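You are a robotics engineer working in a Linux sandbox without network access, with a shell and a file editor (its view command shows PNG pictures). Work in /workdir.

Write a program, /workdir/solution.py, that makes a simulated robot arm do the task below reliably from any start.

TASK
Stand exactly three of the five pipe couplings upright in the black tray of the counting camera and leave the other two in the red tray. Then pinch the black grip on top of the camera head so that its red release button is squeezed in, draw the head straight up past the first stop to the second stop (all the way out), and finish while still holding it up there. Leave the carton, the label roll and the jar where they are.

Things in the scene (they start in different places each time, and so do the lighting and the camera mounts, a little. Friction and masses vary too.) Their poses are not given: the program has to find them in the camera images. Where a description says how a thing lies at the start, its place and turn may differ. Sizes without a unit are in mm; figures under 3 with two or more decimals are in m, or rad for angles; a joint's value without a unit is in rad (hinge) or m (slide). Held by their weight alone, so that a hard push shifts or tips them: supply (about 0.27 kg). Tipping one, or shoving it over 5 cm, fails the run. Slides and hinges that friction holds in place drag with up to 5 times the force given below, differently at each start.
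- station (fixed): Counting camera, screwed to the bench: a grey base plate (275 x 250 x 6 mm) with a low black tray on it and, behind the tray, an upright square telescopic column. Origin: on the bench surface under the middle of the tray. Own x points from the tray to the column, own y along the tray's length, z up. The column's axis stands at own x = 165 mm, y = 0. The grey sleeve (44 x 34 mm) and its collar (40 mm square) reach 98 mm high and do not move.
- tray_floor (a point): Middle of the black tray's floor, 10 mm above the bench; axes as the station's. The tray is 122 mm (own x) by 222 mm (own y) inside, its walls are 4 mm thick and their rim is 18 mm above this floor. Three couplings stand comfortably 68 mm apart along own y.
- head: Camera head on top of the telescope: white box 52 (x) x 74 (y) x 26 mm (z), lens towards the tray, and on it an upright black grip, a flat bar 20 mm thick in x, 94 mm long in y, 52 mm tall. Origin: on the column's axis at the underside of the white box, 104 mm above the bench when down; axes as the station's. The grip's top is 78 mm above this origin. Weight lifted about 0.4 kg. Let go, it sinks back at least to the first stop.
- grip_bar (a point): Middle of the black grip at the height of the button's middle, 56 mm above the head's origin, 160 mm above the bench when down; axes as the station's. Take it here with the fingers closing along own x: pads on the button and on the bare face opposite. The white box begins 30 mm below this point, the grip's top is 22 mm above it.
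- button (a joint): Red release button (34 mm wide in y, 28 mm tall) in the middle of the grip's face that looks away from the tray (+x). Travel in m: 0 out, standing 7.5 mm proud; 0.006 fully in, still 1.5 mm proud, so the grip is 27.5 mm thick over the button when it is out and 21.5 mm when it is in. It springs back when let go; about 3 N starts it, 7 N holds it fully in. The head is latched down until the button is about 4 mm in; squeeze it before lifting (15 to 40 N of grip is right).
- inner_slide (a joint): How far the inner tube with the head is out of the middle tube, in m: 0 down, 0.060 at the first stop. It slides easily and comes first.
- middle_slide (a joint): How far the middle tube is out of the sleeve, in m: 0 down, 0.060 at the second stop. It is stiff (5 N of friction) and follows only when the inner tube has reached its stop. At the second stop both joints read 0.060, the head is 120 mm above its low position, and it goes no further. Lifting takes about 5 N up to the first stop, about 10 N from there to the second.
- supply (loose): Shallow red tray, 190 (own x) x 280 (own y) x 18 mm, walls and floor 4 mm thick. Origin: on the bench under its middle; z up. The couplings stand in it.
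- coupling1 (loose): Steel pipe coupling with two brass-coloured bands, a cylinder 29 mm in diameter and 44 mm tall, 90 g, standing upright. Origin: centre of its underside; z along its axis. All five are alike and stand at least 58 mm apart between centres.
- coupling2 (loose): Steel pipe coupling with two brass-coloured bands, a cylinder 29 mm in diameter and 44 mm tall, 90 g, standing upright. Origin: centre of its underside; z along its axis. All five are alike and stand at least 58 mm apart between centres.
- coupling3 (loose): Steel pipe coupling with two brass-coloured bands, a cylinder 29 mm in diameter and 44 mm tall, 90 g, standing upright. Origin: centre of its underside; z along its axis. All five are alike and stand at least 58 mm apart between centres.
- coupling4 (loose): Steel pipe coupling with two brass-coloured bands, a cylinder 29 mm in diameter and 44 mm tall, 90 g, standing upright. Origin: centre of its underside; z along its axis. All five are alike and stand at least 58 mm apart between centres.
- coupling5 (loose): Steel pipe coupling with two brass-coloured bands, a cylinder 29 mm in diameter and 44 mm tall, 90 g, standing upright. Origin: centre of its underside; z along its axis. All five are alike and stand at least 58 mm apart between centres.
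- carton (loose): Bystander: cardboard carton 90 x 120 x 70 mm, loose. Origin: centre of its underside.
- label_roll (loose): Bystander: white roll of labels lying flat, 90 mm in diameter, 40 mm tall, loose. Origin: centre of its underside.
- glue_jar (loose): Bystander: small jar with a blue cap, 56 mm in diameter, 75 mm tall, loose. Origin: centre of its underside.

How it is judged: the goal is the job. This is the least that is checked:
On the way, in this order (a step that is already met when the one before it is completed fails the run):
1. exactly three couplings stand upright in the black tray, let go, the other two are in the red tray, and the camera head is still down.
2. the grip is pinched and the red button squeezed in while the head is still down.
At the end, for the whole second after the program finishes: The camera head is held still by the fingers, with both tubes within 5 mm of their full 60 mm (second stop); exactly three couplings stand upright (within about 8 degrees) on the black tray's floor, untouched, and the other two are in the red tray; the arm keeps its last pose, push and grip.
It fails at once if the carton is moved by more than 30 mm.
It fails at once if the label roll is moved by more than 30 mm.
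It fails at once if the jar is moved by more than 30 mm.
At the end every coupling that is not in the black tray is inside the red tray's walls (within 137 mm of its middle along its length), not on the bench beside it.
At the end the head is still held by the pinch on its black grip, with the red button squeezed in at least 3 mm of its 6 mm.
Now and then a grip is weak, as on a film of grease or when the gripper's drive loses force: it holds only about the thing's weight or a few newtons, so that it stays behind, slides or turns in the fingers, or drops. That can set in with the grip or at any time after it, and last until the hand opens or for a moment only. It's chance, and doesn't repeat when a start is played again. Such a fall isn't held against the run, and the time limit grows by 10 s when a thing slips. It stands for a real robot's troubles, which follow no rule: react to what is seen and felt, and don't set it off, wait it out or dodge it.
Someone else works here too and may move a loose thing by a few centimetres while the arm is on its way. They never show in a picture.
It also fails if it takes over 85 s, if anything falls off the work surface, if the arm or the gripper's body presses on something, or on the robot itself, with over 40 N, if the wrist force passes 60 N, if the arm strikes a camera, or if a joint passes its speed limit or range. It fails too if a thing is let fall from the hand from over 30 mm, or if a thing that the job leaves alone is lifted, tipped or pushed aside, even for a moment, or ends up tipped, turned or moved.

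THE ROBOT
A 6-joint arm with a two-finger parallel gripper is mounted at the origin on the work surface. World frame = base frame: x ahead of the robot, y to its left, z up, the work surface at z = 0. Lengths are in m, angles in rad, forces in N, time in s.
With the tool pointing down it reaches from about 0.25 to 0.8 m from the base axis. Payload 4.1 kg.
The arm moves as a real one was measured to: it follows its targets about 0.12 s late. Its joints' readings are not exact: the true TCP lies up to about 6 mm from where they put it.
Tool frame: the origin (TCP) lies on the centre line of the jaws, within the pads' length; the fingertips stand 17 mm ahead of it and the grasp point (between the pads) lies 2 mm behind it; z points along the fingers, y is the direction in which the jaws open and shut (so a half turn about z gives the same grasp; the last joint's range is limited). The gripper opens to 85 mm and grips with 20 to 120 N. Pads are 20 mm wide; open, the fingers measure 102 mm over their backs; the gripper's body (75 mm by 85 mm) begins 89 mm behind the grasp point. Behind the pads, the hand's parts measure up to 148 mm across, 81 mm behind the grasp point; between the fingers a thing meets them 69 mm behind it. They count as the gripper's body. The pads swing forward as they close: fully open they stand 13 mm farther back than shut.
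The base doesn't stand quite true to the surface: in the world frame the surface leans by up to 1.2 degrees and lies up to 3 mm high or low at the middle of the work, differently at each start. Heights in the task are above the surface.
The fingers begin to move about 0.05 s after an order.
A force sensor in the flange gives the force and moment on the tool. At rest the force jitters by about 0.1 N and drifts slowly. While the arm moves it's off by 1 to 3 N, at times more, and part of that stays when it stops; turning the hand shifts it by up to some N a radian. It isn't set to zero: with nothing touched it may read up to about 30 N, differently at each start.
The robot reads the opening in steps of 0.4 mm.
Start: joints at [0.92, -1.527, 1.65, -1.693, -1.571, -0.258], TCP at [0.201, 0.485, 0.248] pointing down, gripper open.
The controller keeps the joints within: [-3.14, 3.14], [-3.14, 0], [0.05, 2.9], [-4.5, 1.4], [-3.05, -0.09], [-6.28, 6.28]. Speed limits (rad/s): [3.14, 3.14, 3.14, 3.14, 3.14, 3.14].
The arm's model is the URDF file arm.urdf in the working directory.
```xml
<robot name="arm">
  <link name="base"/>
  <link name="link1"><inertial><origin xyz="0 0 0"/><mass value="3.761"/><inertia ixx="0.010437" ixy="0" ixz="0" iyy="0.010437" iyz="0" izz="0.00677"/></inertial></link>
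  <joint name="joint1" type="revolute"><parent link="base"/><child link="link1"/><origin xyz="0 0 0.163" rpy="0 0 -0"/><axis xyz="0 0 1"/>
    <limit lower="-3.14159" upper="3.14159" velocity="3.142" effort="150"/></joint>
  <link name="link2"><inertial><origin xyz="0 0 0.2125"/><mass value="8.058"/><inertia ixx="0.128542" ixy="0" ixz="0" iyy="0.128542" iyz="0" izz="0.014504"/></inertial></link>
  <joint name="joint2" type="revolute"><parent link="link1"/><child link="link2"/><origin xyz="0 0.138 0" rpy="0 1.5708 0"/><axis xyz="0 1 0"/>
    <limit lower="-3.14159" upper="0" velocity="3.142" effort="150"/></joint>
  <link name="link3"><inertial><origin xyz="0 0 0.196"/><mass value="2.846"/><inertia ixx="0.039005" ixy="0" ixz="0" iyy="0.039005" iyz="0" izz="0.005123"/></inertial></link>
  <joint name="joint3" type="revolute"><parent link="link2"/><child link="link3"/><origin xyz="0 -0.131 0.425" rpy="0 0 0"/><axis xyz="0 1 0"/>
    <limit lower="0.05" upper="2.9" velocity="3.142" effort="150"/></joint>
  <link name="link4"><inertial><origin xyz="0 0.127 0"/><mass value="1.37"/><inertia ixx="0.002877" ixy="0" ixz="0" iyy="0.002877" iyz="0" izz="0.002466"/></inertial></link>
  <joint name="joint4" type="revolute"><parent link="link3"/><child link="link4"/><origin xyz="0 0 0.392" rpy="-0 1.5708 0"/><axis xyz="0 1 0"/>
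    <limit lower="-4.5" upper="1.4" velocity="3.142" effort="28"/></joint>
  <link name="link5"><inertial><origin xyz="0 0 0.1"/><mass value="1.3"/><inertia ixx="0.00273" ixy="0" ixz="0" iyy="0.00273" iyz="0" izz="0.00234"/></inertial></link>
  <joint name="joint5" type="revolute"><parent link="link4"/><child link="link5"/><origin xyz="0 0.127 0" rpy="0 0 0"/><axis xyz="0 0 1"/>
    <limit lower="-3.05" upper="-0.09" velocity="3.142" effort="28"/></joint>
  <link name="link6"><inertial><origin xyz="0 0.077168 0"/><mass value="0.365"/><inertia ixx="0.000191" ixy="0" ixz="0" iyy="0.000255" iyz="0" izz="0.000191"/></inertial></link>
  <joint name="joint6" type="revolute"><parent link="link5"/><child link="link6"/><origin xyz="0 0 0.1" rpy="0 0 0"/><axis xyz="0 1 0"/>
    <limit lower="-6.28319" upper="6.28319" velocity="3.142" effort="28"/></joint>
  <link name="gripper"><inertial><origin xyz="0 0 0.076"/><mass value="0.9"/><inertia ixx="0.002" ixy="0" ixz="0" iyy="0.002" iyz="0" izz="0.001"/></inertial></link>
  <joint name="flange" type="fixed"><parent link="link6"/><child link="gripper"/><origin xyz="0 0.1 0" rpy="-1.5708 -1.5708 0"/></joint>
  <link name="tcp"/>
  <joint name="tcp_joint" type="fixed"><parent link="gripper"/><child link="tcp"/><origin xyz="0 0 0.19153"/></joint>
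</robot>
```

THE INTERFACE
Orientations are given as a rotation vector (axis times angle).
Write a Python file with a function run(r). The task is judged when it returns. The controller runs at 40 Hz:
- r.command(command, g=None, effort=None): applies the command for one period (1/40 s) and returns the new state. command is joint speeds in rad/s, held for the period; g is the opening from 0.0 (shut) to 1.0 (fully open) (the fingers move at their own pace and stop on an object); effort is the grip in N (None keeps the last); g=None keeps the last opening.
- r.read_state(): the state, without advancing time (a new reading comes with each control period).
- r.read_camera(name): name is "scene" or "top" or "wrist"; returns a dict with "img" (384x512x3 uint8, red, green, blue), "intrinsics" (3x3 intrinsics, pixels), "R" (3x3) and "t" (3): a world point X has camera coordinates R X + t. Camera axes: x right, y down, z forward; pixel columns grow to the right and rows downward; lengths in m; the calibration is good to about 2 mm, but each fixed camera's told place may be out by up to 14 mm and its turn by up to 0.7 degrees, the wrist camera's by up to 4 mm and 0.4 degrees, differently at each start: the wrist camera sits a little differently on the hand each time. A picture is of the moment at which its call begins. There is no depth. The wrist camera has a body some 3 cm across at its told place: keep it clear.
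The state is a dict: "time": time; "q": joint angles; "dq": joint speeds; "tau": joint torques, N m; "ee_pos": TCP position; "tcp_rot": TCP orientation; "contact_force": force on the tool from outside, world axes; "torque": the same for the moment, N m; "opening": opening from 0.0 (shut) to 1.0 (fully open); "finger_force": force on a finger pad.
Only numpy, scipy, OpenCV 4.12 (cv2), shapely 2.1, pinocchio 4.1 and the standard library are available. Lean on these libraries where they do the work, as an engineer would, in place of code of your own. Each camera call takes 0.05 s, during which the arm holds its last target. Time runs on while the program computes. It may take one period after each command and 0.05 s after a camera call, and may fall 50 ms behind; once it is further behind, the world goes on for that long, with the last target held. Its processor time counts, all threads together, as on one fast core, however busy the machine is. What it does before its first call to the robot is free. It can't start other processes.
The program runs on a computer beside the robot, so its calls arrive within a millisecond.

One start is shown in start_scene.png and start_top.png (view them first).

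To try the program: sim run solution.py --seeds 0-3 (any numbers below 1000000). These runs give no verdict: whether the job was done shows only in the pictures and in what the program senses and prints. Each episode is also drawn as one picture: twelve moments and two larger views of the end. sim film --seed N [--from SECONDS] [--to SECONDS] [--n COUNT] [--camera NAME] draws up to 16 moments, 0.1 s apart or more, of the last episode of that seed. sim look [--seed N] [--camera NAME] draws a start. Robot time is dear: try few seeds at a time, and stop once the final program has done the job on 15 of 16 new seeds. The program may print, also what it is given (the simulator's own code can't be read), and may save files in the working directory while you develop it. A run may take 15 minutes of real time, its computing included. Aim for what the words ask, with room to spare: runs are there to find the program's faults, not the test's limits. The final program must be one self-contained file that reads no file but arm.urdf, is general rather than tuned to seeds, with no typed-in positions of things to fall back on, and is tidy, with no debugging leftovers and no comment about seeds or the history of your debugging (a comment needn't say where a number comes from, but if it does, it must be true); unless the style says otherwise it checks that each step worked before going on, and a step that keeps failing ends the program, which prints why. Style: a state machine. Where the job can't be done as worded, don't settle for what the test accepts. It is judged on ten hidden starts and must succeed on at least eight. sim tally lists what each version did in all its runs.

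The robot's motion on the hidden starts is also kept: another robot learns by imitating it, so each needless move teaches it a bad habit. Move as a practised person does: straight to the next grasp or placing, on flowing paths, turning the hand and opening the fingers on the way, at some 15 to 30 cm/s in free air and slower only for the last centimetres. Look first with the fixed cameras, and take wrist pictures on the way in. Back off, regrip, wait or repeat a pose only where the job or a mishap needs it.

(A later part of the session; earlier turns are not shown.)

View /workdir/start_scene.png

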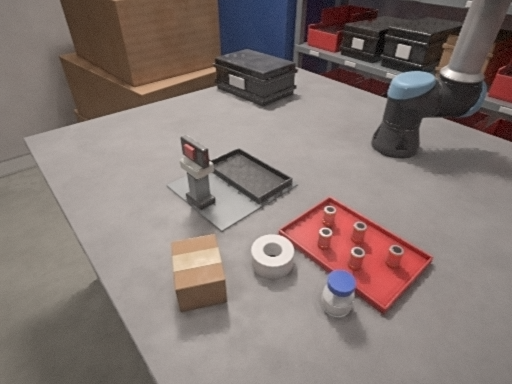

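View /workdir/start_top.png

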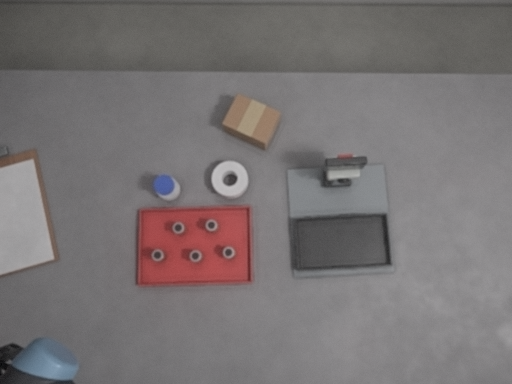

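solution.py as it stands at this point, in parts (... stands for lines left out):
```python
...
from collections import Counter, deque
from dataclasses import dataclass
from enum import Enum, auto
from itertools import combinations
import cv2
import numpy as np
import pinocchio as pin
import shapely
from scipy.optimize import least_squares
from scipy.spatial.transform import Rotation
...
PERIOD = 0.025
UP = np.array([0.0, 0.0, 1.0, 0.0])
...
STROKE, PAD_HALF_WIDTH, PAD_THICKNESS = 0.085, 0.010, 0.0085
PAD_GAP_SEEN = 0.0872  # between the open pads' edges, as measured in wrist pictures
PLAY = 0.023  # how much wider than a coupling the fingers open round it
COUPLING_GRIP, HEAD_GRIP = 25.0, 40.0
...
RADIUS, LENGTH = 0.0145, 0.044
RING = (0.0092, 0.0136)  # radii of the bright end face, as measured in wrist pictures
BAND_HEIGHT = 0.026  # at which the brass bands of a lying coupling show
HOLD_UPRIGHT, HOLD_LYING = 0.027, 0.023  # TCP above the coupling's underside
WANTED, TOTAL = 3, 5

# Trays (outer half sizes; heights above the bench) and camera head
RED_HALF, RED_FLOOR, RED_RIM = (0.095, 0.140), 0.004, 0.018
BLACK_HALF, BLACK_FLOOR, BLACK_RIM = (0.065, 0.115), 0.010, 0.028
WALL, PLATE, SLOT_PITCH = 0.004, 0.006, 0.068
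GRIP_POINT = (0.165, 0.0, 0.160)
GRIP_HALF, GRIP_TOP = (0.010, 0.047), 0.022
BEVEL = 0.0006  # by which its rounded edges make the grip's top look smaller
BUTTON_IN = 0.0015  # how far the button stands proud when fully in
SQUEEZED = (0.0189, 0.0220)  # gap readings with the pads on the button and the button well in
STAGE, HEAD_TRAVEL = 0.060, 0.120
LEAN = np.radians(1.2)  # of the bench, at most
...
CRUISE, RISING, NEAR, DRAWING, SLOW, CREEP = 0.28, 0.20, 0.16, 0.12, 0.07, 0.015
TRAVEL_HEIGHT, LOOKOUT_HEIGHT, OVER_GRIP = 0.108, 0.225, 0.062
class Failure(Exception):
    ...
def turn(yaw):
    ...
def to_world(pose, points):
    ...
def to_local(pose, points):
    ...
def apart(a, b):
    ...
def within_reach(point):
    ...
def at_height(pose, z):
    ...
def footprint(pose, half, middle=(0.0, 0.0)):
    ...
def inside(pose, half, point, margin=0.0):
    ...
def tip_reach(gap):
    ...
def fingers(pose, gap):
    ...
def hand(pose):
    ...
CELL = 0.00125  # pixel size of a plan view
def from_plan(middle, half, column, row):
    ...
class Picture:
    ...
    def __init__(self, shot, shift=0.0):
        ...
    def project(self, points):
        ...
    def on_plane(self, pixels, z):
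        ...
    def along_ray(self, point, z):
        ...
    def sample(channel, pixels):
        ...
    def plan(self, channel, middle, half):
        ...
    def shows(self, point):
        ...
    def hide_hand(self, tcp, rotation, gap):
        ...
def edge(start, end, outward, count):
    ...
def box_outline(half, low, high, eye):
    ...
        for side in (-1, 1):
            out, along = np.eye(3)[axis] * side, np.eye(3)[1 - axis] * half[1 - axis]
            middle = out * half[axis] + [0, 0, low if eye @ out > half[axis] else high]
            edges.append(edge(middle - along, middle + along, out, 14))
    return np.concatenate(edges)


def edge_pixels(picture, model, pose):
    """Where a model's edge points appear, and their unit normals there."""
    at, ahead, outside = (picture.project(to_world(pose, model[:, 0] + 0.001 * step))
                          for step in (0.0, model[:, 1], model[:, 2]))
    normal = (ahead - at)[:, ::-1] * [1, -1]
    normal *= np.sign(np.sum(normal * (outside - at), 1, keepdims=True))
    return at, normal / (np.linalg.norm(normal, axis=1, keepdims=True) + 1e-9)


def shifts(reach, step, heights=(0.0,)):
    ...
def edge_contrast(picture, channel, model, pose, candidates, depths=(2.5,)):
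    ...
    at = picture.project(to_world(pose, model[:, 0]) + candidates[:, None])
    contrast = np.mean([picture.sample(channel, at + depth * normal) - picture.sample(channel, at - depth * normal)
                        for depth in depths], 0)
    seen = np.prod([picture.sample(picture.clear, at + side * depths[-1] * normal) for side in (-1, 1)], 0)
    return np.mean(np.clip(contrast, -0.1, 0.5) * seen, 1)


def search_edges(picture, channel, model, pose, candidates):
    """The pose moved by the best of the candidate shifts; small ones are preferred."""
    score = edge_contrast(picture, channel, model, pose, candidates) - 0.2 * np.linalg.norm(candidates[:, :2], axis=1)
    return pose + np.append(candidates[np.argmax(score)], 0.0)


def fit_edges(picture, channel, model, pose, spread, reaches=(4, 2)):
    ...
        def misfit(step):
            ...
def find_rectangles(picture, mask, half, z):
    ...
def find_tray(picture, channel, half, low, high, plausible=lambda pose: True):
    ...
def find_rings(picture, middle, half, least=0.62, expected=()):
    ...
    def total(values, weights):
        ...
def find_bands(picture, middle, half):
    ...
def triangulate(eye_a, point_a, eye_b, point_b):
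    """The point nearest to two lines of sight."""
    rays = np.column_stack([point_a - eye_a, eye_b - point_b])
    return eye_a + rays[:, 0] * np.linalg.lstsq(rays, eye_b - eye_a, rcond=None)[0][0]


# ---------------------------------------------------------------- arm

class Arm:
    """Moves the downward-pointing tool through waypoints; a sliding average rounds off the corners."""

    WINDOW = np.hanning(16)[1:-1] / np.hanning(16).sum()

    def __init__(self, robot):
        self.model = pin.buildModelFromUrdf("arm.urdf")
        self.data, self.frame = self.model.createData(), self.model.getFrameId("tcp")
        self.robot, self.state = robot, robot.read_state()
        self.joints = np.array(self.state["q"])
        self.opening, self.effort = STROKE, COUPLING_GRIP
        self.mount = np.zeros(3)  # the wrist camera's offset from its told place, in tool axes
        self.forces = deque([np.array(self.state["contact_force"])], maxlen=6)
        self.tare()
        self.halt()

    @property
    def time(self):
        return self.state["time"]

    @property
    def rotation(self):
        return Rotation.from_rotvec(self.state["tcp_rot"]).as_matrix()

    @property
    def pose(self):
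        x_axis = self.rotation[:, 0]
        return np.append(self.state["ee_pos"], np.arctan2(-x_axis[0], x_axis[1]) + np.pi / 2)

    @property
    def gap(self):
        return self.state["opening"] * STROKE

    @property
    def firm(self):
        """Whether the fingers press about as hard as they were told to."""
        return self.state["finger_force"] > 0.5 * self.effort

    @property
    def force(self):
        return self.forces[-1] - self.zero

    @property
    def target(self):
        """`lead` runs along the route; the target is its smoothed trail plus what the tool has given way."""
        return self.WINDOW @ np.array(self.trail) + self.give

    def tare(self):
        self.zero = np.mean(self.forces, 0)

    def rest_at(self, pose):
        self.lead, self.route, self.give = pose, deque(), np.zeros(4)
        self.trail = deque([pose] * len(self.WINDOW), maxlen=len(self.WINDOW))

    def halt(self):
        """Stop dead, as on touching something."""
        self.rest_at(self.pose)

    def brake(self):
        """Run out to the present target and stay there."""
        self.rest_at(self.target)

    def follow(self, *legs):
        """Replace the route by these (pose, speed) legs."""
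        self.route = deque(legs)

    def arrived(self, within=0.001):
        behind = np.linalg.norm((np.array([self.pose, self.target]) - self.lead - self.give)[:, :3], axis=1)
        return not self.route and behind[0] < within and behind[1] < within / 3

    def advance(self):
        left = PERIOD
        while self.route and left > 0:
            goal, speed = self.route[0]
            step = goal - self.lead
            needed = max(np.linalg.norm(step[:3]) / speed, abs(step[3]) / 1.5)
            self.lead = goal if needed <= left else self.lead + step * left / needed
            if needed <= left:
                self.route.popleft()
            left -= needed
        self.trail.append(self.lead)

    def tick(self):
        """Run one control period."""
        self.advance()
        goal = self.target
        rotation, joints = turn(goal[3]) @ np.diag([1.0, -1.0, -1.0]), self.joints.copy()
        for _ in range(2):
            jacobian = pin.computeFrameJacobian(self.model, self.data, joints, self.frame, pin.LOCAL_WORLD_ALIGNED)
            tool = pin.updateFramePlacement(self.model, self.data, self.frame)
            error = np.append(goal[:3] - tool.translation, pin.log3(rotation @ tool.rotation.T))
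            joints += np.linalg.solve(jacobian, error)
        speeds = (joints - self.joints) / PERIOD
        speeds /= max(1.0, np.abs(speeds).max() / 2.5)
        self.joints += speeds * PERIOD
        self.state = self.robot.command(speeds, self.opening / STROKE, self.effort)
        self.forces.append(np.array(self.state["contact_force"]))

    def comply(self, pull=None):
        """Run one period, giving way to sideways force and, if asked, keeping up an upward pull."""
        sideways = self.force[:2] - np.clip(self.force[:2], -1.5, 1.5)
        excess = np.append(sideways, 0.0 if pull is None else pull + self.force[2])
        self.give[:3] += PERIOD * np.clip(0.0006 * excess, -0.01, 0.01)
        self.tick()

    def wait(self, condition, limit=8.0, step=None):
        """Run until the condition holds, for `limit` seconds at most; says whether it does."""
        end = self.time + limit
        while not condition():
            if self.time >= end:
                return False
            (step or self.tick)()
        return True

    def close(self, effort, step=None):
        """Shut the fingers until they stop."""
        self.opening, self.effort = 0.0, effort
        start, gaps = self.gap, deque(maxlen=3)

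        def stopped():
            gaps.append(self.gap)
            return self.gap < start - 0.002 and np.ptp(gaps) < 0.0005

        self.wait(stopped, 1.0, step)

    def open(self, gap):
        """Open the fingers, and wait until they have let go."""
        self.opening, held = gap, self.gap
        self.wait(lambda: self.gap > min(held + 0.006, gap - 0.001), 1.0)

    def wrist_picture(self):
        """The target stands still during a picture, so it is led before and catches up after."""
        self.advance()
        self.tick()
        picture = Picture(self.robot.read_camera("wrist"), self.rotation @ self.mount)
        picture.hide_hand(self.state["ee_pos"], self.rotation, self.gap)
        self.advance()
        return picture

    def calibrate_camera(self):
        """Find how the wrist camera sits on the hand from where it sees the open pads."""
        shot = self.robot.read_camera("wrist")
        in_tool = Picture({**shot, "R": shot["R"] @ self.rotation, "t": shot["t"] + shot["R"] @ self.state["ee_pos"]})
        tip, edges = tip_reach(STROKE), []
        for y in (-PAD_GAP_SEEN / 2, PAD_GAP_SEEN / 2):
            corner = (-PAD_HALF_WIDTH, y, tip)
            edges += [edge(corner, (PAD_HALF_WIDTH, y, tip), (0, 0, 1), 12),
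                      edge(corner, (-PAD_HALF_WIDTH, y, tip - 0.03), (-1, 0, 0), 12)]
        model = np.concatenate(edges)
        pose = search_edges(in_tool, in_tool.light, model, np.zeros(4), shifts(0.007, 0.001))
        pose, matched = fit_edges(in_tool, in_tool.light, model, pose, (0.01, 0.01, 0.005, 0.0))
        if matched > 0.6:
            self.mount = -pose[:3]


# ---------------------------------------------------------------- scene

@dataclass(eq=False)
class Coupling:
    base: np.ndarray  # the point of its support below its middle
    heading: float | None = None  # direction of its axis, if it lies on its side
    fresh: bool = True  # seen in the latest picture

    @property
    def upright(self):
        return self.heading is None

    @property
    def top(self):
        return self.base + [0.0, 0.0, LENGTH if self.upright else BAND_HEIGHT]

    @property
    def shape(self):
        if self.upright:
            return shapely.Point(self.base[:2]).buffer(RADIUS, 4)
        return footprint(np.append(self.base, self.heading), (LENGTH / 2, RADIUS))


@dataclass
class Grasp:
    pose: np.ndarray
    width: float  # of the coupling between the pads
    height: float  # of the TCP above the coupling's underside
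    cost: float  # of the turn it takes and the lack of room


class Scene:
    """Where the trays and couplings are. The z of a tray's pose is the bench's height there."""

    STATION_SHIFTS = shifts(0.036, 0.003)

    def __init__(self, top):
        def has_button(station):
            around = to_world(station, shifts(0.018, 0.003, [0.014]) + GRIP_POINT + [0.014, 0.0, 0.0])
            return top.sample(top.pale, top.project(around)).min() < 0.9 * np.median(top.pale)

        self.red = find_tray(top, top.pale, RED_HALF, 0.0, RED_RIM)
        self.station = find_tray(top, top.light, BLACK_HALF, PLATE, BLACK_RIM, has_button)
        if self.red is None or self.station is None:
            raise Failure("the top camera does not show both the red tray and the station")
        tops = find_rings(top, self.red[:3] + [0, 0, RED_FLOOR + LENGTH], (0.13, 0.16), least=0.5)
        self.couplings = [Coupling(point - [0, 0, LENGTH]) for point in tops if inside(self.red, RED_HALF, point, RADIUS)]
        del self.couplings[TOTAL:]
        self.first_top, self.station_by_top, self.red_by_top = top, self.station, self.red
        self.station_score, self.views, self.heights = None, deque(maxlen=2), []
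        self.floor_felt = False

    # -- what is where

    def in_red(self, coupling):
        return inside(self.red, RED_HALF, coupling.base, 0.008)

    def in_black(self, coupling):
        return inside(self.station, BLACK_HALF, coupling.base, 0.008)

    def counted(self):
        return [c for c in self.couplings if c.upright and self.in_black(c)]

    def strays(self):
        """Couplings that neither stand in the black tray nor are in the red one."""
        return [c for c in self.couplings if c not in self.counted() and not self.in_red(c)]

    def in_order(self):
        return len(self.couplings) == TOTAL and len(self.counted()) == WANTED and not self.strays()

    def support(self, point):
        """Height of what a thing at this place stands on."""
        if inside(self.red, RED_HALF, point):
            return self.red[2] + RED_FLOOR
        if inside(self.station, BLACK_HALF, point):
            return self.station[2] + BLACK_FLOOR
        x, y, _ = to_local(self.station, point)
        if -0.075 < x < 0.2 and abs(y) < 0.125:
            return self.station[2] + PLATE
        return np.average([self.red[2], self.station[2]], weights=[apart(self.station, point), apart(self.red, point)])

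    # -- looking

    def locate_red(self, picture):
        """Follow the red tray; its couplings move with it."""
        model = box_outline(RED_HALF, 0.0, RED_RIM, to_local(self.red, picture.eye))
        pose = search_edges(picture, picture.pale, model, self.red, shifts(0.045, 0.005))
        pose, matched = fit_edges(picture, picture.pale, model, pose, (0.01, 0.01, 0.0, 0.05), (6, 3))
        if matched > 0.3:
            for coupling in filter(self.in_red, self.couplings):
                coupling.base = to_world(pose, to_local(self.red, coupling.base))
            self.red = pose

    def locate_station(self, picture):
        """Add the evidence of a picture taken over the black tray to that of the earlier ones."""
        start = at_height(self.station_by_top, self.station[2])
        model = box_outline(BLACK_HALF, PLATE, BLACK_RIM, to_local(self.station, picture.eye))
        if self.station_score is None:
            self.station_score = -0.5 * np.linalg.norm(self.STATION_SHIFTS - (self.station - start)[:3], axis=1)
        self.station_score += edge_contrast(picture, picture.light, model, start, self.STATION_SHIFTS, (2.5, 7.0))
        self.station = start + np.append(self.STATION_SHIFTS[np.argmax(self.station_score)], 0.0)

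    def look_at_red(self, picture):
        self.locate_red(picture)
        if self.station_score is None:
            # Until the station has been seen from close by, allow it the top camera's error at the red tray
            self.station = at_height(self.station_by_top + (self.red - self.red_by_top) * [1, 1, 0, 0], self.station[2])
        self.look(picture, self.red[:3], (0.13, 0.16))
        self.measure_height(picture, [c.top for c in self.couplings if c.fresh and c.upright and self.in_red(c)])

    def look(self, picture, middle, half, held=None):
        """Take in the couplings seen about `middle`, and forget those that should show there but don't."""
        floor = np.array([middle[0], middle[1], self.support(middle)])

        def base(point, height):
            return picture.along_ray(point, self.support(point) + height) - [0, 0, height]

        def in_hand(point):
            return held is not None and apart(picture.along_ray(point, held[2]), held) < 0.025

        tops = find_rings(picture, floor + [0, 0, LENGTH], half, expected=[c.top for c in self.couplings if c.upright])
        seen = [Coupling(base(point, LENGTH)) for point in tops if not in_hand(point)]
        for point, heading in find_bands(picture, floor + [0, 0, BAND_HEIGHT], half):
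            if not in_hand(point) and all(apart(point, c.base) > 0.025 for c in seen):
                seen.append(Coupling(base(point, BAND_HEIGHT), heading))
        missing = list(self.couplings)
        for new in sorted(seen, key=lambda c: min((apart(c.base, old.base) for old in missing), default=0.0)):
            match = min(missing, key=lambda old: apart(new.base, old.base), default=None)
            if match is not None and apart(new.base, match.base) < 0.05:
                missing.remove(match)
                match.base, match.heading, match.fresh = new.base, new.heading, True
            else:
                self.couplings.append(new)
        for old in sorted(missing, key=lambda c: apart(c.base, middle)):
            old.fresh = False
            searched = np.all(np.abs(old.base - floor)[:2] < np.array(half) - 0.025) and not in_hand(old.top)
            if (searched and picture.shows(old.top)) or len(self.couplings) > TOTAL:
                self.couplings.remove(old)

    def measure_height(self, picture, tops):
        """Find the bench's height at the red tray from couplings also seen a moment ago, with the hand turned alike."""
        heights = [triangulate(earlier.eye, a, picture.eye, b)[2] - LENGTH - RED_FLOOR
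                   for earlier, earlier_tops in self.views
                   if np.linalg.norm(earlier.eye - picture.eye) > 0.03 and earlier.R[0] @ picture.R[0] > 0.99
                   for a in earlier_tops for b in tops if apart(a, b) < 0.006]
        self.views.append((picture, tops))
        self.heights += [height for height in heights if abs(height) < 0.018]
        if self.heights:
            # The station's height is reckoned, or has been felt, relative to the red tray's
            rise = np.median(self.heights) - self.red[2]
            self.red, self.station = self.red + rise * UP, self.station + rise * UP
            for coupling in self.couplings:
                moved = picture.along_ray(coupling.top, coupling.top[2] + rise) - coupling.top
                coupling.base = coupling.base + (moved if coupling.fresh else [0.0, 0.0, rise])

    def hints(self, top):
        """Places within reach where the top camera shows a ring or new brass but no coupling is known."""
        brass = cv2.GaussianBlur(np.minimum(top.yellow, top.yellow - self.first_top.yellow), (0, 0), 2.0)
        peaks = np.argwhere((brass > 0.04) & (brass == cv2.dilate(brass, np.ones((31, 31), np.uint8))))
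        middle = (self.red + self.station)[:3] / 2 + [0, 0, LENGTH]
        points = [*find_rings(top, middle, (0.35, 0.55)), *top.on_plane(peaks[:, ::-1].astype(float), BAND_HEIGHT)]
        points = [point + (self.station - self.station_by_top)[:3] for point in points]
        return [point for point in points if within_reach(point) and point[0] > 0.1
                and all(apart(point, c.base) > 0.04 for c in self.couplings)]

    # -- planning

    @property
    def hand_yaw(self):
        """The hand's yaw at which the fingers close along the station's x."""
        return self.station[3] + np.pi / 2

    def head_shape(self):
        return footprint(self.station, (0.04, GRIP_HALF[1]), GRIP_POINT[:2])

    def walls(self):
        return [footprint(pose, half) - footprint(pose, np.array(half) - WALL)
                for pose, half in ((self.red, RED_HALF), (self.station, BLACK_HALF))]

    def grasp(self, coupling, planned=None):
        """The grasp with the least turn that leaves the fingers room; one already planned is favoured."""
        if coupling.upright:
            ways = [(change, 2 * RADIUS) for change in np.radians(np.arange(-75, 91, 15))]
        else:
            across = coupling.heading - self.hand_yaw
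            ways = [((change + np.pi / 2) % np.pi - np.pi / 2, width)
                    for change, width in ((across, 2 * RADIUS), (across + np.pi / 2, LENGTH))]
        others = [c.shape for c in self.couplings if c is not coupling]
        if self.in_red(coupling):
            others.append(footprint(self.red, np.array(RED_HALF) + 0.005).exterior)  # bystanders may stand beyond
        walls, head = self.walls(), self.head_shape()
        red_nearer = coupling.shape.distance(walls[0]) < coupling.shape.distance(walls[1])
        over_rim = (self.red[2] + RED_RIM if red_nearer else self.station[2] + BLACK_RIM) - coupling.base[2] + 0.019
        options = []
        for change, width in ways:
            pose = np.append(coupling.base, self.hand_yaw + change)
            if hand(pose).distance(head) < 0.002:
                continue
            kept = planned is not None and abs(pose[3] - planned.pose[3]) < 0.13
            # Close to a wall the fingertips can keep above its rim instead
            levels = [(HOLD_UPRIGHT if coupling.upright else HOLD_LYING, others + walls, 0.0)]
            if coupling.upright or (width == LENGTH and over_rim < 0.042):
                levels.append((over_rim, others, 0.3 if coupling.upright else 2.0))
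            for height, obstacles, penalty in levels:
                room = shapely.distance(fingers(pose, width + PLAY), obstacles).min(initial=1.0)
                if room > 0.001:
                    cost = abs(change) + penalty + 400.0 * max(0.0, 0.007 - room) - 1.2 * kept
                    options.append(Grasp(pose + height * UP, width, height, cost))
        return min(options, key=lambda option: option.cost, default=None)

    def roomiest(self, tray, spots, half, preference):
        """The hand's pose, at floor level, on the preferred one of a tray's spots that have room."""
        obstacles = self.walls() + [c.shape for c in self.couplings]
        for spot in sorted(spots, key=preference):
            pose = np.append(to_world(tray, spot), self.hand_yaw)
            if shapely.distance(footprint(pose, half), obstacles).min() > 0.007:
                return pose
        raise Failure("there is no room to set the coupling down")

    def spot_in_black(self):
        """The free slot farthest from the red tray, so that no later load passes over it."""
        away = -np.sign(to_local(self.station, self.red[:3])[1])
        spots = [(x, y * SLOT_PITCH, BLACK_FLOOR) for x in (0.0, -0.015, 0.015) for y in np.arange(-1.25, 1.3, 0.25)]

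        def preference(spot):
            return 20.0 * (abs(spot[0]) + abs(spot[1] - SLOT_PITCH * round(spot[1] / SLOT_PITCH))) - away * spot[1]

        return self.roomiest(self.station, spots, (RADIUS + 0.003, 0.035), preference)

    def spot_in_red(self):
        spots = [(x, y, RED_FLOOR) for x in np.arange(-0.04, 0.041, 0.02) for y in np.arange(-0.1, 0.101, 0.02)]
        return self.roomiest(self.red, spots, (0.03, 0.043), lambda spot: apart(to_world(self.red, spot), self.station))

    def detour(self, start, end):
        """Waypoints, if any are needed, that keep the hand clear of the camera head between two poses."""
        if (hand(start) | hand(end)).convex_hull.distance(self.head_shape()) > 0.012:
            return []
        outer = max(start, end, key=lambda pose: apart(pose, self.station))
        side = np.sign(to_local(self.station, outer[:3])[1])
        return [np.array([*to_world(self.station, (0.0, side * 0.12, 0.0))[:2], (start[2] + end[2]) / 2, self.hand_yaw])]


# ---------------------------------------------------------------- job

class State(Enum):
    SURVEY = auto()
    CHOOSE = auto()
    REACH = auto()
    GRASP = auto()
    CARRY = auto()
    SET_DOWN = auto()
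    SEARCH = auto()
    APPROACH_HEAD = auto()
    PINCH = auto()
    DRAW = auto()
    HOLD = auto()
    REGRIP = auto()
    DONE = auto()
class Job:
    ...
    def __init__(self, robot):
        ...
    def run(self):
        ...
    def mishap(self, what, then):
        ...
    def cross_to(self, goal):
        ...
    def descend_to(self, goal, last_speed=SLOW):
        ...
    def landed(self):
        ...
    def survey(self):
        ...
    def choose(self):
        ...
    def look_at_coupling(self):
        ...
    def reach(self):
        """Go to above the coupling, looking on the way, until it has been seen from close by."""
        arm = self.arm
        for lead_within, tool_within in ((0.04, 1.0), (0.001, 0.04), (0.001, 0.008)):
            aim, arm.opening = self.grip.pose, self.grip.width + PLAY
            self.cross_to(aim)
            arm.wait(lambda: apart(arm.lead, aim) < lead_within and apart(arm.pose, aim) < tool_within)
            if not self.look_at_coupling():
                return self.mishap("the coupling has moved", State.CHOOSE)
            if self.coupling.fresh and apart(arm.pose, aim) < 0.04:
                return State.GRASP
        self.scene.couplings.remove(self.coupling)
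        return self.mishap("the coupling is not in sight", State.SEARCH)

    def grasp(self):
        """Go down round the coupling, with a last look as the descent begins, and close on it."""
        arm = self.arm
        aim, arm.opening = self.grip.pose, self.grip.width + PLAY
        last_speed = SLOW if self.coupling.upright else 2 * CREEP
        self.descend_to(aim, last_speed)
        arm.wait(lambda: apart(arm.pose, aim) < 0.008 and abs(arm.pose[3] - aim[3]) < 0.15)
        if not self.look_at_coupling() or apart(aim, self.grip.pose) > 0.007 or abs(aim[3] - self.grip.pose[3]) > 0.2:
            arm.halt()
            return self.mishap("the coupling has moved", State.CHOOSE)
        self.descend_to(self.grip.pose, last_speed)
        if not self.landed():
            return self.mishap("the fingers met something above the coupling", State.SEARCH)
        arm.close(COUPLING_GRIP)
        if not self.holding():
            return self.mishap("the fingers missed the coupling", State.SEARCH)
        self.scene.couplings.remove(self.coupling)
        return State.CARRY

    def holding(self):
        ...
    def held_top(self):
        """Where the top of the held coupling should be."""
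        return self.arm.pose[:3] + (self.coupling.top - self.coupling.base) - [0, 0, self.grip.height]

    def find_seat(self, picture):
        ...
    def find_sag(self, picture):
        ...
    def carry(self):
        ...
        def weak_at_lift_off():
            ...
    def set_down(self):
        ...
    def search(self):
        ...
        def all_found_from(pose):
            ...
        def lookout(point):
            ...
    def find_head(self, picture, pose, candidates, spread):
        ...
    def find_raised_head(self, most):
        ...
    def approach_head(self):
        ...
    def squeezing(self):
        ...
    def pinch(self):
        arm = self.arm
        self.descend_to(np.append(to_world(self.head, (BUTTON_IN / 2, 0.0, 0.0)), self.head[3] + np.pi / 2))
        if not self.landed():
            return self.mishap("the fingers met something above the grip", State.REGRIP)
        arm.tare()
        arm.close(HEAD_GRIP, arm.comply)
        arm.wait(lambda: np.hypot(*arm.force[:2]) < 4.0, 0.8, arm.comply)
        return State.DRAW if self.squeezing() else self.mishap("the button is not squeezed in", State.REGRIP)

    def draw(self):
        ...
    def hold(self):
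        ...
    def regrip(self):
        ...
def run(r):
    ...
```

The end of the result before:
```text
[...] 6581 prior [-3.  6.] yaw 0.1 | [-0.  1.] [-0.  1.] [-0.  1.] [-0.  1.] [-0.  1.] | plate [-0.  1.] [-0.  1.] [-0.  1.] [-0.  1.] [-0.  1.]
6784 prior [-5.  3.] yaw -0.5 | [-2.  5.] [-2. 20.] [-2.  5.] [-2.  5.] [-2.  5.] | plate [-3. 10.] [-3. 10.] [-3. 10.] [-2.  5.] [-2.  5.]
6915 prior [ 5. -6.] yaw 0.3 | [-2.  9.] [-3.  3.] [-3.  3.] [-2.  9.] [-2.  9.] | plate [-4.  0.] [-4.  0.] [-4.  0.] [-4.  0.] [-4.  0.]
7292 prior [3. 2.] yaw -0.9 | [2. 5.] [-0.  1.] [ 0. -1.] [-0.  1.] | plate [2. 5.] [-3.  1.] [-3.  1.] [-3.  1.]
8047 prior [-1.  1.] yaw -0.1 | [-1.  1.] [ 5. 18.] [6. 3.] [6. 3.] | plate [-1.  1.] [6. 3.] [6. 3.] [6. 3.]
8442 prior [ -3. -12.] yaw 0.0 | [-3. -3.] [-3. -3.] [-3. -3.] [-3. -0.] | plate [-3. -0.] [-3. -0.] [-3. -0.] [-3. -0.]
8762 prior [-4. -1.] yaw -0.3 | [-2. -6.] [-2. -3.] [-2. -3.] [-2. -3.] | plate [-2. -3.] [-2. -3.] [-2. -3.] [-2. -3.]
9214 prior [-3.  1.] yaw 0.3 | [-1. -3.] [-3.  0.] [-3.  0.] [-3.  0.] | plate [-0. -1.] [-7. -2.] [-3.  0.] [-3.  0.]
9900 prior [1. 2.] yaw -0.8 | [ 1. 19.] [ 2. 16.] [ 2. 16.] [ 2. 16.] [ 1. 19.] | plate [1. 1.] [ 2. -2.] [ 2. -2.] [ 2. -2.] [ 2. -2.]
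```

```bash
cd /workdir; python3 - <<'E'
s=open('solution.py').read()
def rep(a,b):
    global s
    assert s.count(a)==1,a
    s=s.replace(a,b)
def between(a,b,new):
    global s
    i=s.index(a); j=s.index(b,i); s=s[:i]+new+s[j:]
rep("WALL, PLATE, SLOT_PITCH = 0.004, 0.006, 0.068\n","PLATE, PLATE_ENDS, PLATE_HALF_WIDTH = 0.006, (-0.075, 0.200), 0.125\nWALL, SLOT_PITCH = 0.004, 0.068\n")
rep("if -0.075 < x < 0.2 and abs(y) < 0.125:","if PLATE_ENDS[0] < x < PLATE_ENDS[1] and abs(y) < PLATE_HALF_WIDTH:")
rep('''def search_edges(''','''def edge_strength(picture, model, pose, candidates):
    """Like edge_contrast, for faint edges that may be brighter on either side."""
    _, normal = edge_pixels(picture, model, pose)
    at = picture.project(to_world(pose, model[:, 0]) + candidates[:, None])
    across = [picture.sample(picture.light, at + depth * normal) for depth in (-3, 0, 3)]
    seen = picture.sample(picture.clear, at - 5 * normal) * picture.sample(picture.clear, at + 5 * normal)
    return np.mean(np.minimum(np.ptp(across, axis=0), 0.15) * seen, 1)


def search_edges(''')
rep('''def edge_pixels(''','''def plate_outline():
    """The base plate's edges beside and behind the column."""
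    near, far, edges = BLACK_HALF[0] + 0.01, PLATE_ENDS[1], []
    for side in (-1, 1):
        corner = (far, side * PLATE_HALF_WIDTH, PLATE)
        edges += [edge((near, side * PLATE_HALF_WIDTH, PLATE), corner, (0, side, 0), 14),
                  edge((far, side * 0.04, PLATE), corner, (1, 0, 0), 8)]
    return np.concatenate(edges)


def edge_pixels(''')
rep('''(2.5, 7.0))
''','''(2.5, 7.0))
        # The tray's shadow can pass for its edge; the plate's edges tell them apart
        self.station_score += 1.5 * edge_strength(picture, plate_outline(), start, self.STATION_SHIFTS)
''')
rep('''            if self.coupling.fresh and apart(arm.pose, aim) < 0.04:
                return State.GRASP
''','''            if self.coupling.fresh and apart(arm.pose, aim) < 0.04:
                return State.GRASP if self.coupling.upright else State.WATCH
''')
rep('''    def grasp(self):
        """Go down''','''    def watch(self):
        """Stay above a lying coupling until it has stopped rolling."""
        arm = self.arm
        for _ in range(12):
            aim, since = self.grip.pose, arm.time
            self.cross_to(aim)
            arm.wait(lambda: arm.arrived(0.005) and arm.time > since + 0.3)
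            if not self.look_at_coupling():
                return self.mishap("the coupling has moved", State.CHOOSE)
            if apart(aim, self.grip.pose) < 0.002:
                return State.GRASP
        return self.mishap("the coupling keeps rolling", State.SEARCH)

    def grasp(self):
        """Go down''')
rep("    GRASP = auto()\n","    WATCH = auto()\n    GRASP = auto()\n")
rep('''        if not self.landed():
            return self.mishap("the fingers met something above the coupling", State.SEARCH)
''','''        if not self.landed():
            self.scene.doubt_height(self.coupling, 0.004)
            return self.mishap("the fingers met something above the coupling", State.SEARCH)
''')
rep('''            return self.mishap("the fingers missed the coupling", State.SEARCH)
''','''            self.scene.doubt_height(self.coupling, -0.004 if arm.gap < self.grip.width else 0.004)
            return self.mishap("the fingers missed the coupling", State.SEARCH)
''')
rep('''    def hints(''','''    def doubt_height(self, coupling, rise):
        """Correct the station's height, if it hasn't been felt yet, after a failed grasp outside the red tray."""
        if not self.floor_felt and not self.in_red(coupling):
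            self.station = self.station + rise * UP

    def hints(''')
rep('''        return self.arm.pose[:3] + (self.coupling.top - self.coupling.base) - [0, 0, self.grip.height]''','''        return self.arm.pose[:3] + self.coupling.top - self.coupling.base - [0, 0, self.grip.height]''')
open('solution.py','w').write(s)
E
awk 'length>120{print FILENAME":"FNR": "$0}' solution.py; wc -l solution.py; sed -n '/^class Job/,$p' solution.py
```

```text
solution.py:271:     """Poses of the mask's patches, within reach, that look like a rectangle at height z; own x leads away from the robot."""
solution.py:551:         self.couplings = [Coupling(point - [0, 0, LENGTH]) for point in tops if inside(self.red, RED_HALF, point, RADIUS)]
solution.py:751:         return [np.array([*to_world(self.station, (0.0, side * 0.12, 0.0))[:2], (start[2] + end[2]) / 2, self.hand_yaw])]
solution.py:849:         self.coupling, self.grip = min(options, key=lambda option: option[1].cost + 4.0 * apart(option[0].base, scene.station))
solution.py:971:         arm.follow(*arm.route, (goal + (doubt + 0.012) * UP, NEAR), (goal + doubt * UP, SLOW), (goal - 0.016 * UP, CREEP))
solution.py:1028:         pose, matched = self.find_head(self.arm.wrist_picture(), self.head_down, candidates, (0.001, 0.001, 0.004, 0.003))
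1122 solution.py
class Job:
    """One method per state; each does its step, checks it and returns the next state."""

    def __init__(self, robot):
        self.robot, self.arm = robot, Arm(robot)
        self.scene = None
        self.coupling = self.grip = self.spot = None  # the coupling in work, how it is taken, where it goes
        self.seat, self.sag = None, 0.0  # where its top sat in the hand when taken, and how far it has slid
        self.head_down = self.head = None  # the grip point with the head down, and as last seen
        self.drag = 0.0  # the most that moving the tubes has taken
        self.mishaps = Counter()

    def run(self):
        state = State.SURVEY
        while state is not State.DONE:
            state = getattr(self, state.name.lower())()

    def mishap(self, what, then):
        """Note a failed step and go on to the state that deals with it, unless it keeps failing."""
        self.mishaps[what] += 1
        if self.mishaps[what] > 3:
            raise Failure(f"{what}, {self.mishaps[what]} times")
        print(f"{self.arm.time:.1f} s: {what}")
        return then

    def cross_to(self, goal):
        """Head for the place above the goal: up from among the couplings, across, and slower at the end."""
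        start, legs = self.arm.lead, []
        above = at_height(goal, max(self.scene.red[2], self.scene.station[2]) + TRAVEL_HEIGHT)
        if start[2] < above[2] - 0.005:
            start = at_height(start, above[2])
            legs.append((start, RISING))
        for start in self.scene.detour(start, above):
            legs.append((start, CRUISE))
        if apart(start, above) > 0.06:
            back = (start - above)[:2] * 0.045 / apart(start, above)
            legs.append((above + [*back, 0.35 * (start[2] - above[2]), 0.0], CRUISE))
        self.arm.follow(*legs, (above, NEAR))

    def descend_to(self, goal, last_speed=SLOW):
        """Head down to the goal, lining up with it first."""
        lined_up = max(self.arm.lead[2] - 0.008, goal[2])
        self.arm.follow((at_height(goal, lined_up), NEAR), (at_height(goal, min(lined_up, goal[2] + 0.012)), NEAR),
                        (goal, last_speed))

    def landed(self):
        """Finish a descent; stops and says no if the fingers meet something."""
        arm = self.arm
        arm.tare()
        arm.wait(lambda: arm.arrived(0.003) or arm.force[2] > 7.0)
        if not arm.arrived(0.003):
            arm.halt()
            return False
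        return True

    # -- couplings

    def survey(self):
        self.scene = Scene(Picture(self.robot.read_camera("top")))
        self.arm.calibrate_camera()
        return State.CHOOSE

    def choose(self):
        scene = self.scene
        if scene.in_order():
            return State.APPROACH_HEAD
        candidates = scene.strays()
        if not candidates and len(scene.counted()) < WANTED:
            candidates = [c for c in scene.couplings if c.upright and scene.in_red(c)]
        if not candidates:
            if len(scene.couplings) == TOTAL:
                raise Failure("too few couplings are still upright")
            return self.mishap("a coupling is missing", State.SEARCH)
        options = [(c, grip) for c in candidates if (grip := scene.grasp(c)) is not None]
        if not options:
            raise Failure("there is no room for the hand at the coupling")
        self.coupling, self.grip = min(options, key=lambda option: option[1].cost + 4.0 * apart(option[0].base, scene.station))
        return State.REACH

    def look_at_coupling(self):
        """Update the grasp from a wrist picture; says whether the coupling is still there to be taken."""
        scene, coupling = self.scene, self.coupling
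        if scene.in_red(coupling):
            scene.look_at_red(self.arm.wrist_picture())
        else:
            scene.look(self.arm.wrist_picture(), coupling.base, (0.12, 0.12))
        self.grip = scene.grasp(coupling, self.grip)
        wanted = coupling in scene.strays() or (coupling.upright and scene.in_red(coupling))
        return coupling in scene.couplings and wanted and self.grip is not None

    def reach(self):
        """Go to above the coupling, looking on the way, until it has been seen from close by."""
        arm = self.arm
        for lead_within, tool_within in ((0.04, 1.0), (0.001, 0.04), (0.001, 0.008)):
            aim, arm.opening = self.grip.pose, self.grip.width + PLAY
            self.cross_to(aim)
            arm.wait(lambda: apart(arm.lead, aim) < lead_within and apart(arm.pose, aim) < tool_within)
            if not self.look_at_coupling():
                return self.mishap("the coupling has moved", State.CHOOSE)
            if self.coupling.fresh and apart(arm.pose, aim) < 0.04:
                return State.GRASP if self.coupling.upright else State.WATCH
        self.scene.couplings.remove(self.coupling)
        return self.mishap("the coupling is not in sight", State.SEARCH)

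    def watch(self):
        """Stay above a lying coupling until it has stopped rolling."""
        arm = self.arm
        for _ in range(12):
            aim, since = self.grip.pose, arm.time
            self.cross_to(aim)
            arm.wait(lambda: arm.arrived(0.005) and arm.time > since + 0.3)
            if not self.look_at_coupling():
                return self.mishap("the coupling has moved", State.CHOOSE)
            if apart(aim, self.grip.pose) < 0.002:
                return State.GRASP
        return self.mishap("the coupling keeps rolling", State.SEARCH)

    def grasp(self):
        """Go down round the coupling, with a last look as the descent begins, and close on it."""
        arm = self.arm
        aim, arm.opening = self.grip.pose, self.grip.width + PLAY
        last_speed = SLOW if self.coupling.upright else 2 * CREEP
        self.descend_to(aim, last_speed)
        arm.wait(lambda: apart(arm.pose, aim) < 0.008 and abs(arm.pose[3] - aim[3]) < 0.15)
        if not self.look_at_coupling() or apart(aim, self.grip.pose) > 0.007 or abs(aim[3] - self.grip.pose[3]) > 0.2:
            arm.halt()
            return self.mishap("the coupling has moved", State.CHOOSE)
        self.descend_to(self.grip.pose, last_speed)
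        if not self.landed():
            self.scene.doubt_height(self.coupling, 0.004)
            return self.mishap("the fingers met something above the coupling", State.SEARCH)
        arm.close(COUPLING_GRIP)
        if not self.holding():
            self.scene.doubt_height(self.coupling, -0.004 if arm.gap < self.grip.width else 0.004)
            return self.mishap("the fingers missed the coupling", State.SEARCH)
        self.scene.couplings.remove(self.coupling)
        return State.CARRY

    def holding(self):
        return -0.006 < self.arm.gap - self.grip.width < 0.002

    def held_top(self):
        """Where the top of the held coupling should be."""
        return self.arm.pose[:3] + self.coupling.top - self.coupling.base - [0, 0, self.grip.height]

    def find_seat(self, picture):
        """Where the held coupling's top appears, in the hand's axes; None if no upright top is there."""
        tops = find_rings(picture, self.held_top(), (0.04, 0.04), least=0.33) if self.coupling.upright else []
        seats = [to_local(self.arm.pose, top) for top in tops]
        return next((seat for seat in seats if abs(seat[1]) < 0.0025 and -0.012 < seat[0] < 0.02), None)

    def find_sag(self, picture):
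        """How far the coupling has slid down in the fingers since it was taken; None if that can't be seen."""
        seat = self.find_seat(picture)
        if seat is None or self.seat is None:
            return None
        eye = to_local(self.arm.pose, picture.eye)
        return (eye[2] - seat[2]) * (seat[0] - self.seat[0]) / (eye[0] - seat[0])

    def carry(self):
        arm, scene = self.arm, self.scene
        to_black = self.coupling.upright and len(scene.counted()) < WANTED
        find_spot = scene.spot_in_black if to_black else scene.spot_in_red
        self.spot = find_spot()
        self.cross_to(self.spot)
        self.seat = self.find_seat(arm.wrist_picture())

        def weak_at_lift_off():
            return not arm.firm and arm.pose[2] < self.grip.pose[2] + 0.006

        for distance in (0.05, 0.0):
            arm.wait(lambda: not arm.route or apart(arm.lead, self.spot) < distance
                     or not self.holding() or weak_at_lift_off())
            if not self.holding():
                arm.brake()
                return self.mishap("the coupling slipped out of the fingers", State.SEARCH)
            if weak_at_lift_off():
                arm.halt()
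                arm.open(self.grip.width + PLAY)
                scene.couplings.append(self.coupling)
                return self.mishap("the grip on the coupling is weak", State.GRASP)
            picture = arm.wrist_picture()
            if inside(scene.station, BLACK_HALF, arm.pose[:3]):
                scene.locate_station(picture)
            scene.look(picture, (scene.station if to_black else scene.red)[:3], (0.10, 0.14), self.held_top())
            self.spot = find_spot()
            self.cross_to(self.spot)
        self.sag = self.find_sag(picture)
        return State.SET_DOWN

    def set_down(self):
        """Lower the coupling until the floor is felt, creeping from where it might first touch."""
        arm, scene = self.arm, self.scene
        goal = self.spot + self.grip.height * UP
        doubt = 0.005 if scene.floor_felt else 0.003 + LEAN * apart(goal, self.grip.pose)
        doubt += 0.018 if self.sag is None or self.sag > 0.008 else 0.0
        doubt = min(doubt + max(self.sag or 0.0, 0.0), arm.lead[2] - goal[2] - 0.014)
        arm.tare()
        arm.follow(*arm.route, (goal + (doubt + 0.012) * UP, NEAR), (goal + doubt * UP, SLOW), (goal - 0.016 * UP, CREEP))
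        arm.wait(lambda: arm.force[2] > 6.0 or arm.arrived() or not self.holding())
        touched, held = arm.force[2] > 6.0, self.holding()
        arm.halt()
        if not held:
            return self.mishap("the coupling slipped out of the fingers", State.SEARCH)
        arm.opening = self.grip.width + PLAY
        sag = self.find_sag(arm.wrist_picture())
        arm.wait(lambda: arm.gap > self.grip.width + 0.003, 1.0)
        if self.coupling.upright and (sag is None or abs(sag) > 0.003):
            return self.mishap("the coupling shifted in the fingers", State.SEARCH)
        base = arm.lead[:3] - [0, 0, self.grip.height]
        if touched and self.coupling.upright and inside(scene.station, BLACK_HALF, base):
            scene.station, scene.floor_felt = at_height(scene.station, base[2] - BLACK_FLOOR), True
        along_pads = arm.lead[3] + (np.pi / 2 if self.grip.width == LENGTH else 0.0)
        scene.couplings.append(Coupling(base, None if self.coupling.upright else along_pads))
        return State.CHOOSE

    def search(self):
        """Let go and look about, first from close by, until all the couplings are accounted for."""
        arm, scene = self.arm, self.scene

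        def all_found_from(pose):
            arm.follow((at_height(arm.lead, max(arm.lead[2], pose[2])), CRUISE), (pose, CRUISE))
            arm.wait(lambda: arm.arrived(0.008) and arm.gap > arm.opening - 0.002)
            scene.look(arm.wrist_picture(), to_world(arm.pose, (0.04, 0.0, 0.0)), (0.24, 0.22))
            return len(scene.couplings) == TOTAL

        def lookout(point):
            return np.array([point[0], point[1], LOOKOUT_HEIGHT, scene.hand_yaw])

        arm.open(LENGTH + PLAY)
        here = arm.lead
        if all_found_from(at_height(here, max(here[2], scene.support(here[:3]) + TRAVEL_HEIGHT))):
            return State.CHOOSE
        if all_found_from(lookout(here)):
            return State.CHOOSE
        hints = sorted(scene.hints(Picture(self.robot.read_camera("top"))), key=lambda point: apart(point, here))
        for point in hints[:2] + sorted([scene.station, scene.red], key=lambda tray: apart(tray, here)):
            if all_found_from(lookout(point)):
                return State.CHOOSE
        for point in scene.hints(Picture(self.robot.read_camera("top")))[:3]:
            if all_found_from(lookout(point)):
                return State.CHOOSE
        raise Failure(f"only {len(scene.couplings)} of the {TOTAL} couplings can be found")

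    # -- camera head

    def find_head(self, picture, pose, candidates, spread):
        """The grip point from the outline of the grip's top, and the share of that outline that was found."""
        model = box_outline(np.array(GRIP_HALF) - BEVEL, GRIP_TOP, GRIP_TOP, np.zeros(3))
        pose = search_edges(picture, picture.light, model, pose, candidates)
        return fit_edges(picture, picture.light, model, pose, spread)

    def find_raised_head(self, most):
        """Like find_head, for a head that may be raised by anything up to `most`."""
        candidates = shifts(0.002, 0.002, np.arange(0.0, max(most, 0.0) + 0.003, 0.002))
        pose, matched = self.find_head(self.arm.wrist_picture(), self.head_down, candidates, (0.001, 0.001, 0.004, 0.003))
        return at_height(pose, self.head_down[2] + np.clip(pose[2] - self.head_down[2], 0.0, max(most, 0.0))), matched

    def approach_head(self):
        """Swing up over the grip, counting the couplings in the black tray on the way."""
        arm, scene = self.arm, self.scene
        head = np.append(to_world(scene.station, GRIP_POINT), scene.station[3])
        above = np.append(head[:3] + [0, 0, OVER_GRIP], scene.hand_yaw)
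        here = to_local(head, arm.lead[:3])
        clear = above + np.append(turn(head[3]) @ (here * [1, 1, 0]) * min(1.0, 0.1 / np.hypot(*here[:2])), 0.0)
        arm.opening = 2 * RADIUS + PLAY
        arm.follow((at_height(arm.lead, max(arm.lead[2], scene.station[2] + TRAVEL_HEIGHT)), RISING),
                   (clear, CRUISE), (above, RISING))
        unseen = set(scene.counted())
        for distance in (0.10, 0.03, 0.004):
            arm.wait(lambda: apart(arm.pose, above) < distance and arm.pose[2] > head[2])
            picture = arm.wrist_picture()
            scene.look(picture, scene.station[:3], (0.10, 0.14))
            unseen = {c for c in unseen if not c.fresh}
            if not scene.in_order():
                arm.brake()
                return self.mishap("the black tray does not hold three upright couplings", State.SEARCH)
            if distance < 0.05:
                self.head, matched = self.find_head(picture, head, shifts(0.018, 0.002), (0.005, 0.005, 0.002, 0.02))
                if matched > 0.45 and not unseen:
                    self.head[2] = np.clip(self.head[2], head[2] - 0.007, head[2] + 0.002)
                    self.head_down = self.head
                    return State.PINCH
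        scene.couplings = [c for c in scene.couplings if c not in unseen]
        return self.mishap("the grip or a placed coupling is not in sight", State.SEARCH)

    def squeezing(self):
        return self.arm.firm and SQUEEZED[0] < self.arm.gap < SQUEEZED[1]

    def pinch(self):
        arm = self.arm
        self.descend_to(np.append(to_world(self.head, (BUTTON_IN / 2, 0.0, 0.0)), self.head[3] + np.pi / 2))
        if not self.landed():
            return self.mishap("the fingers met something above the grip", State.REGRIP)
        arm.tare()
        arm.close(HEAD_GRIP, arm.comply)
        arm.wait(lambda: np.hypot(*arm.force[:2]) < 4.0, 0.8, arm.comply)
        return State.DRAW if self.squeezing() else self.mishap("the button is not squeezed in", State.REGRIP)

    def draw(self):
        """Lift briskly, then creep until the pull rises above the tubes' drag: the second stop."""
        arm = self.arm
        top = arm.lead + (HEAD_TRAVEL - (self.head[2] - self.head_down[2])) * UP
        doubt = 0.007 if self.head is self.head_down else 0.013
        arm.follow((top - (doubt + 0.001) * UP, DRAWING), (top + 0.015 * UP, CREEP))
        while self.squeezing() and not arm.arrived():
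            arm.comply()
            pull, short = -arm.force[2], top[2] - arm.pose[2]
            if short > doubt:
                self.drag = max(self.drag, min(pull, 34.0))
            if pull > self.drag + 6.0:
                arm.halt()
                return State.HOLD if short < doubt - 0.003 else self.mishap("the head sticks", State.REGRIP)
        arm.brake()
        return self.mishap("the head slipped in the fingers", State.REGRIP)

    def hold(self):
        """Keep the head drawn against the stop, and make sure that the grip bears that."""
        arm = self.arm
        height = arm.pose[2]
        arm.wait(lambda: not self.squeezing(), 0.6, lambda: arm.comply(pull=15.0))
        if self.squeezing() and -arm.force[2] > 11.0 and abs(arm.pose[2] - height) < 0.002:
            return State.DONE
        return self.mishap("the head slipped in the fingers", State.REGRIP)

    def regrip(self):
        """Let the head down to where it rests, let go, and find the grip again from above."""
        arm = self.arm
        arm.wait(lambda: arm.arrived(0.002), 0.5, arm.comply)
        if arm.gap > 0.015:
            raised = self.find_raised_head(arm.pose[2] - self.head_down[2])[0][2] - self.head_down[2]
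            arm.follow((arm.lead - np.clip(raised - 0.012, 0.0, STAGE) * UP, SLOW))
            arm.wait(lambda: arm.arrived() or arm.force[2] > 4.0 or arm.gap < 0.015, 2.0, arm.comply)
            arm.halt()
        arm.opening = 2 * RADIUS + PLAY
        arm.wait(lambda: arm.gap > arm.opening - 0.002, 1.0)
        self.head, _ = self.find_raised_head(STAGE)
        above = np.append(self.head[:2], [max(arm.lead[2], self.head[2] + OVER_GRIP), arm.lead[3]])
        arm.follow((at_height(arm.lead, above[2]), NEAR), (above, NEAR))
        arm.wait(lambda: arm.arrived(0.004))
        self.head, matched = self.find_raised_head(STAGE)
        return State.PINCH if matched > 0.45 else self.mishap("the grip is not in sight", State.REGRIP)


def run(r):
    try:
        Job(r).run()
        print("Done: three couplings stand in the black tray and the head is held at the second stop.")
    except Failure as failure:
        print(f"Stopped: {failure}.")
```

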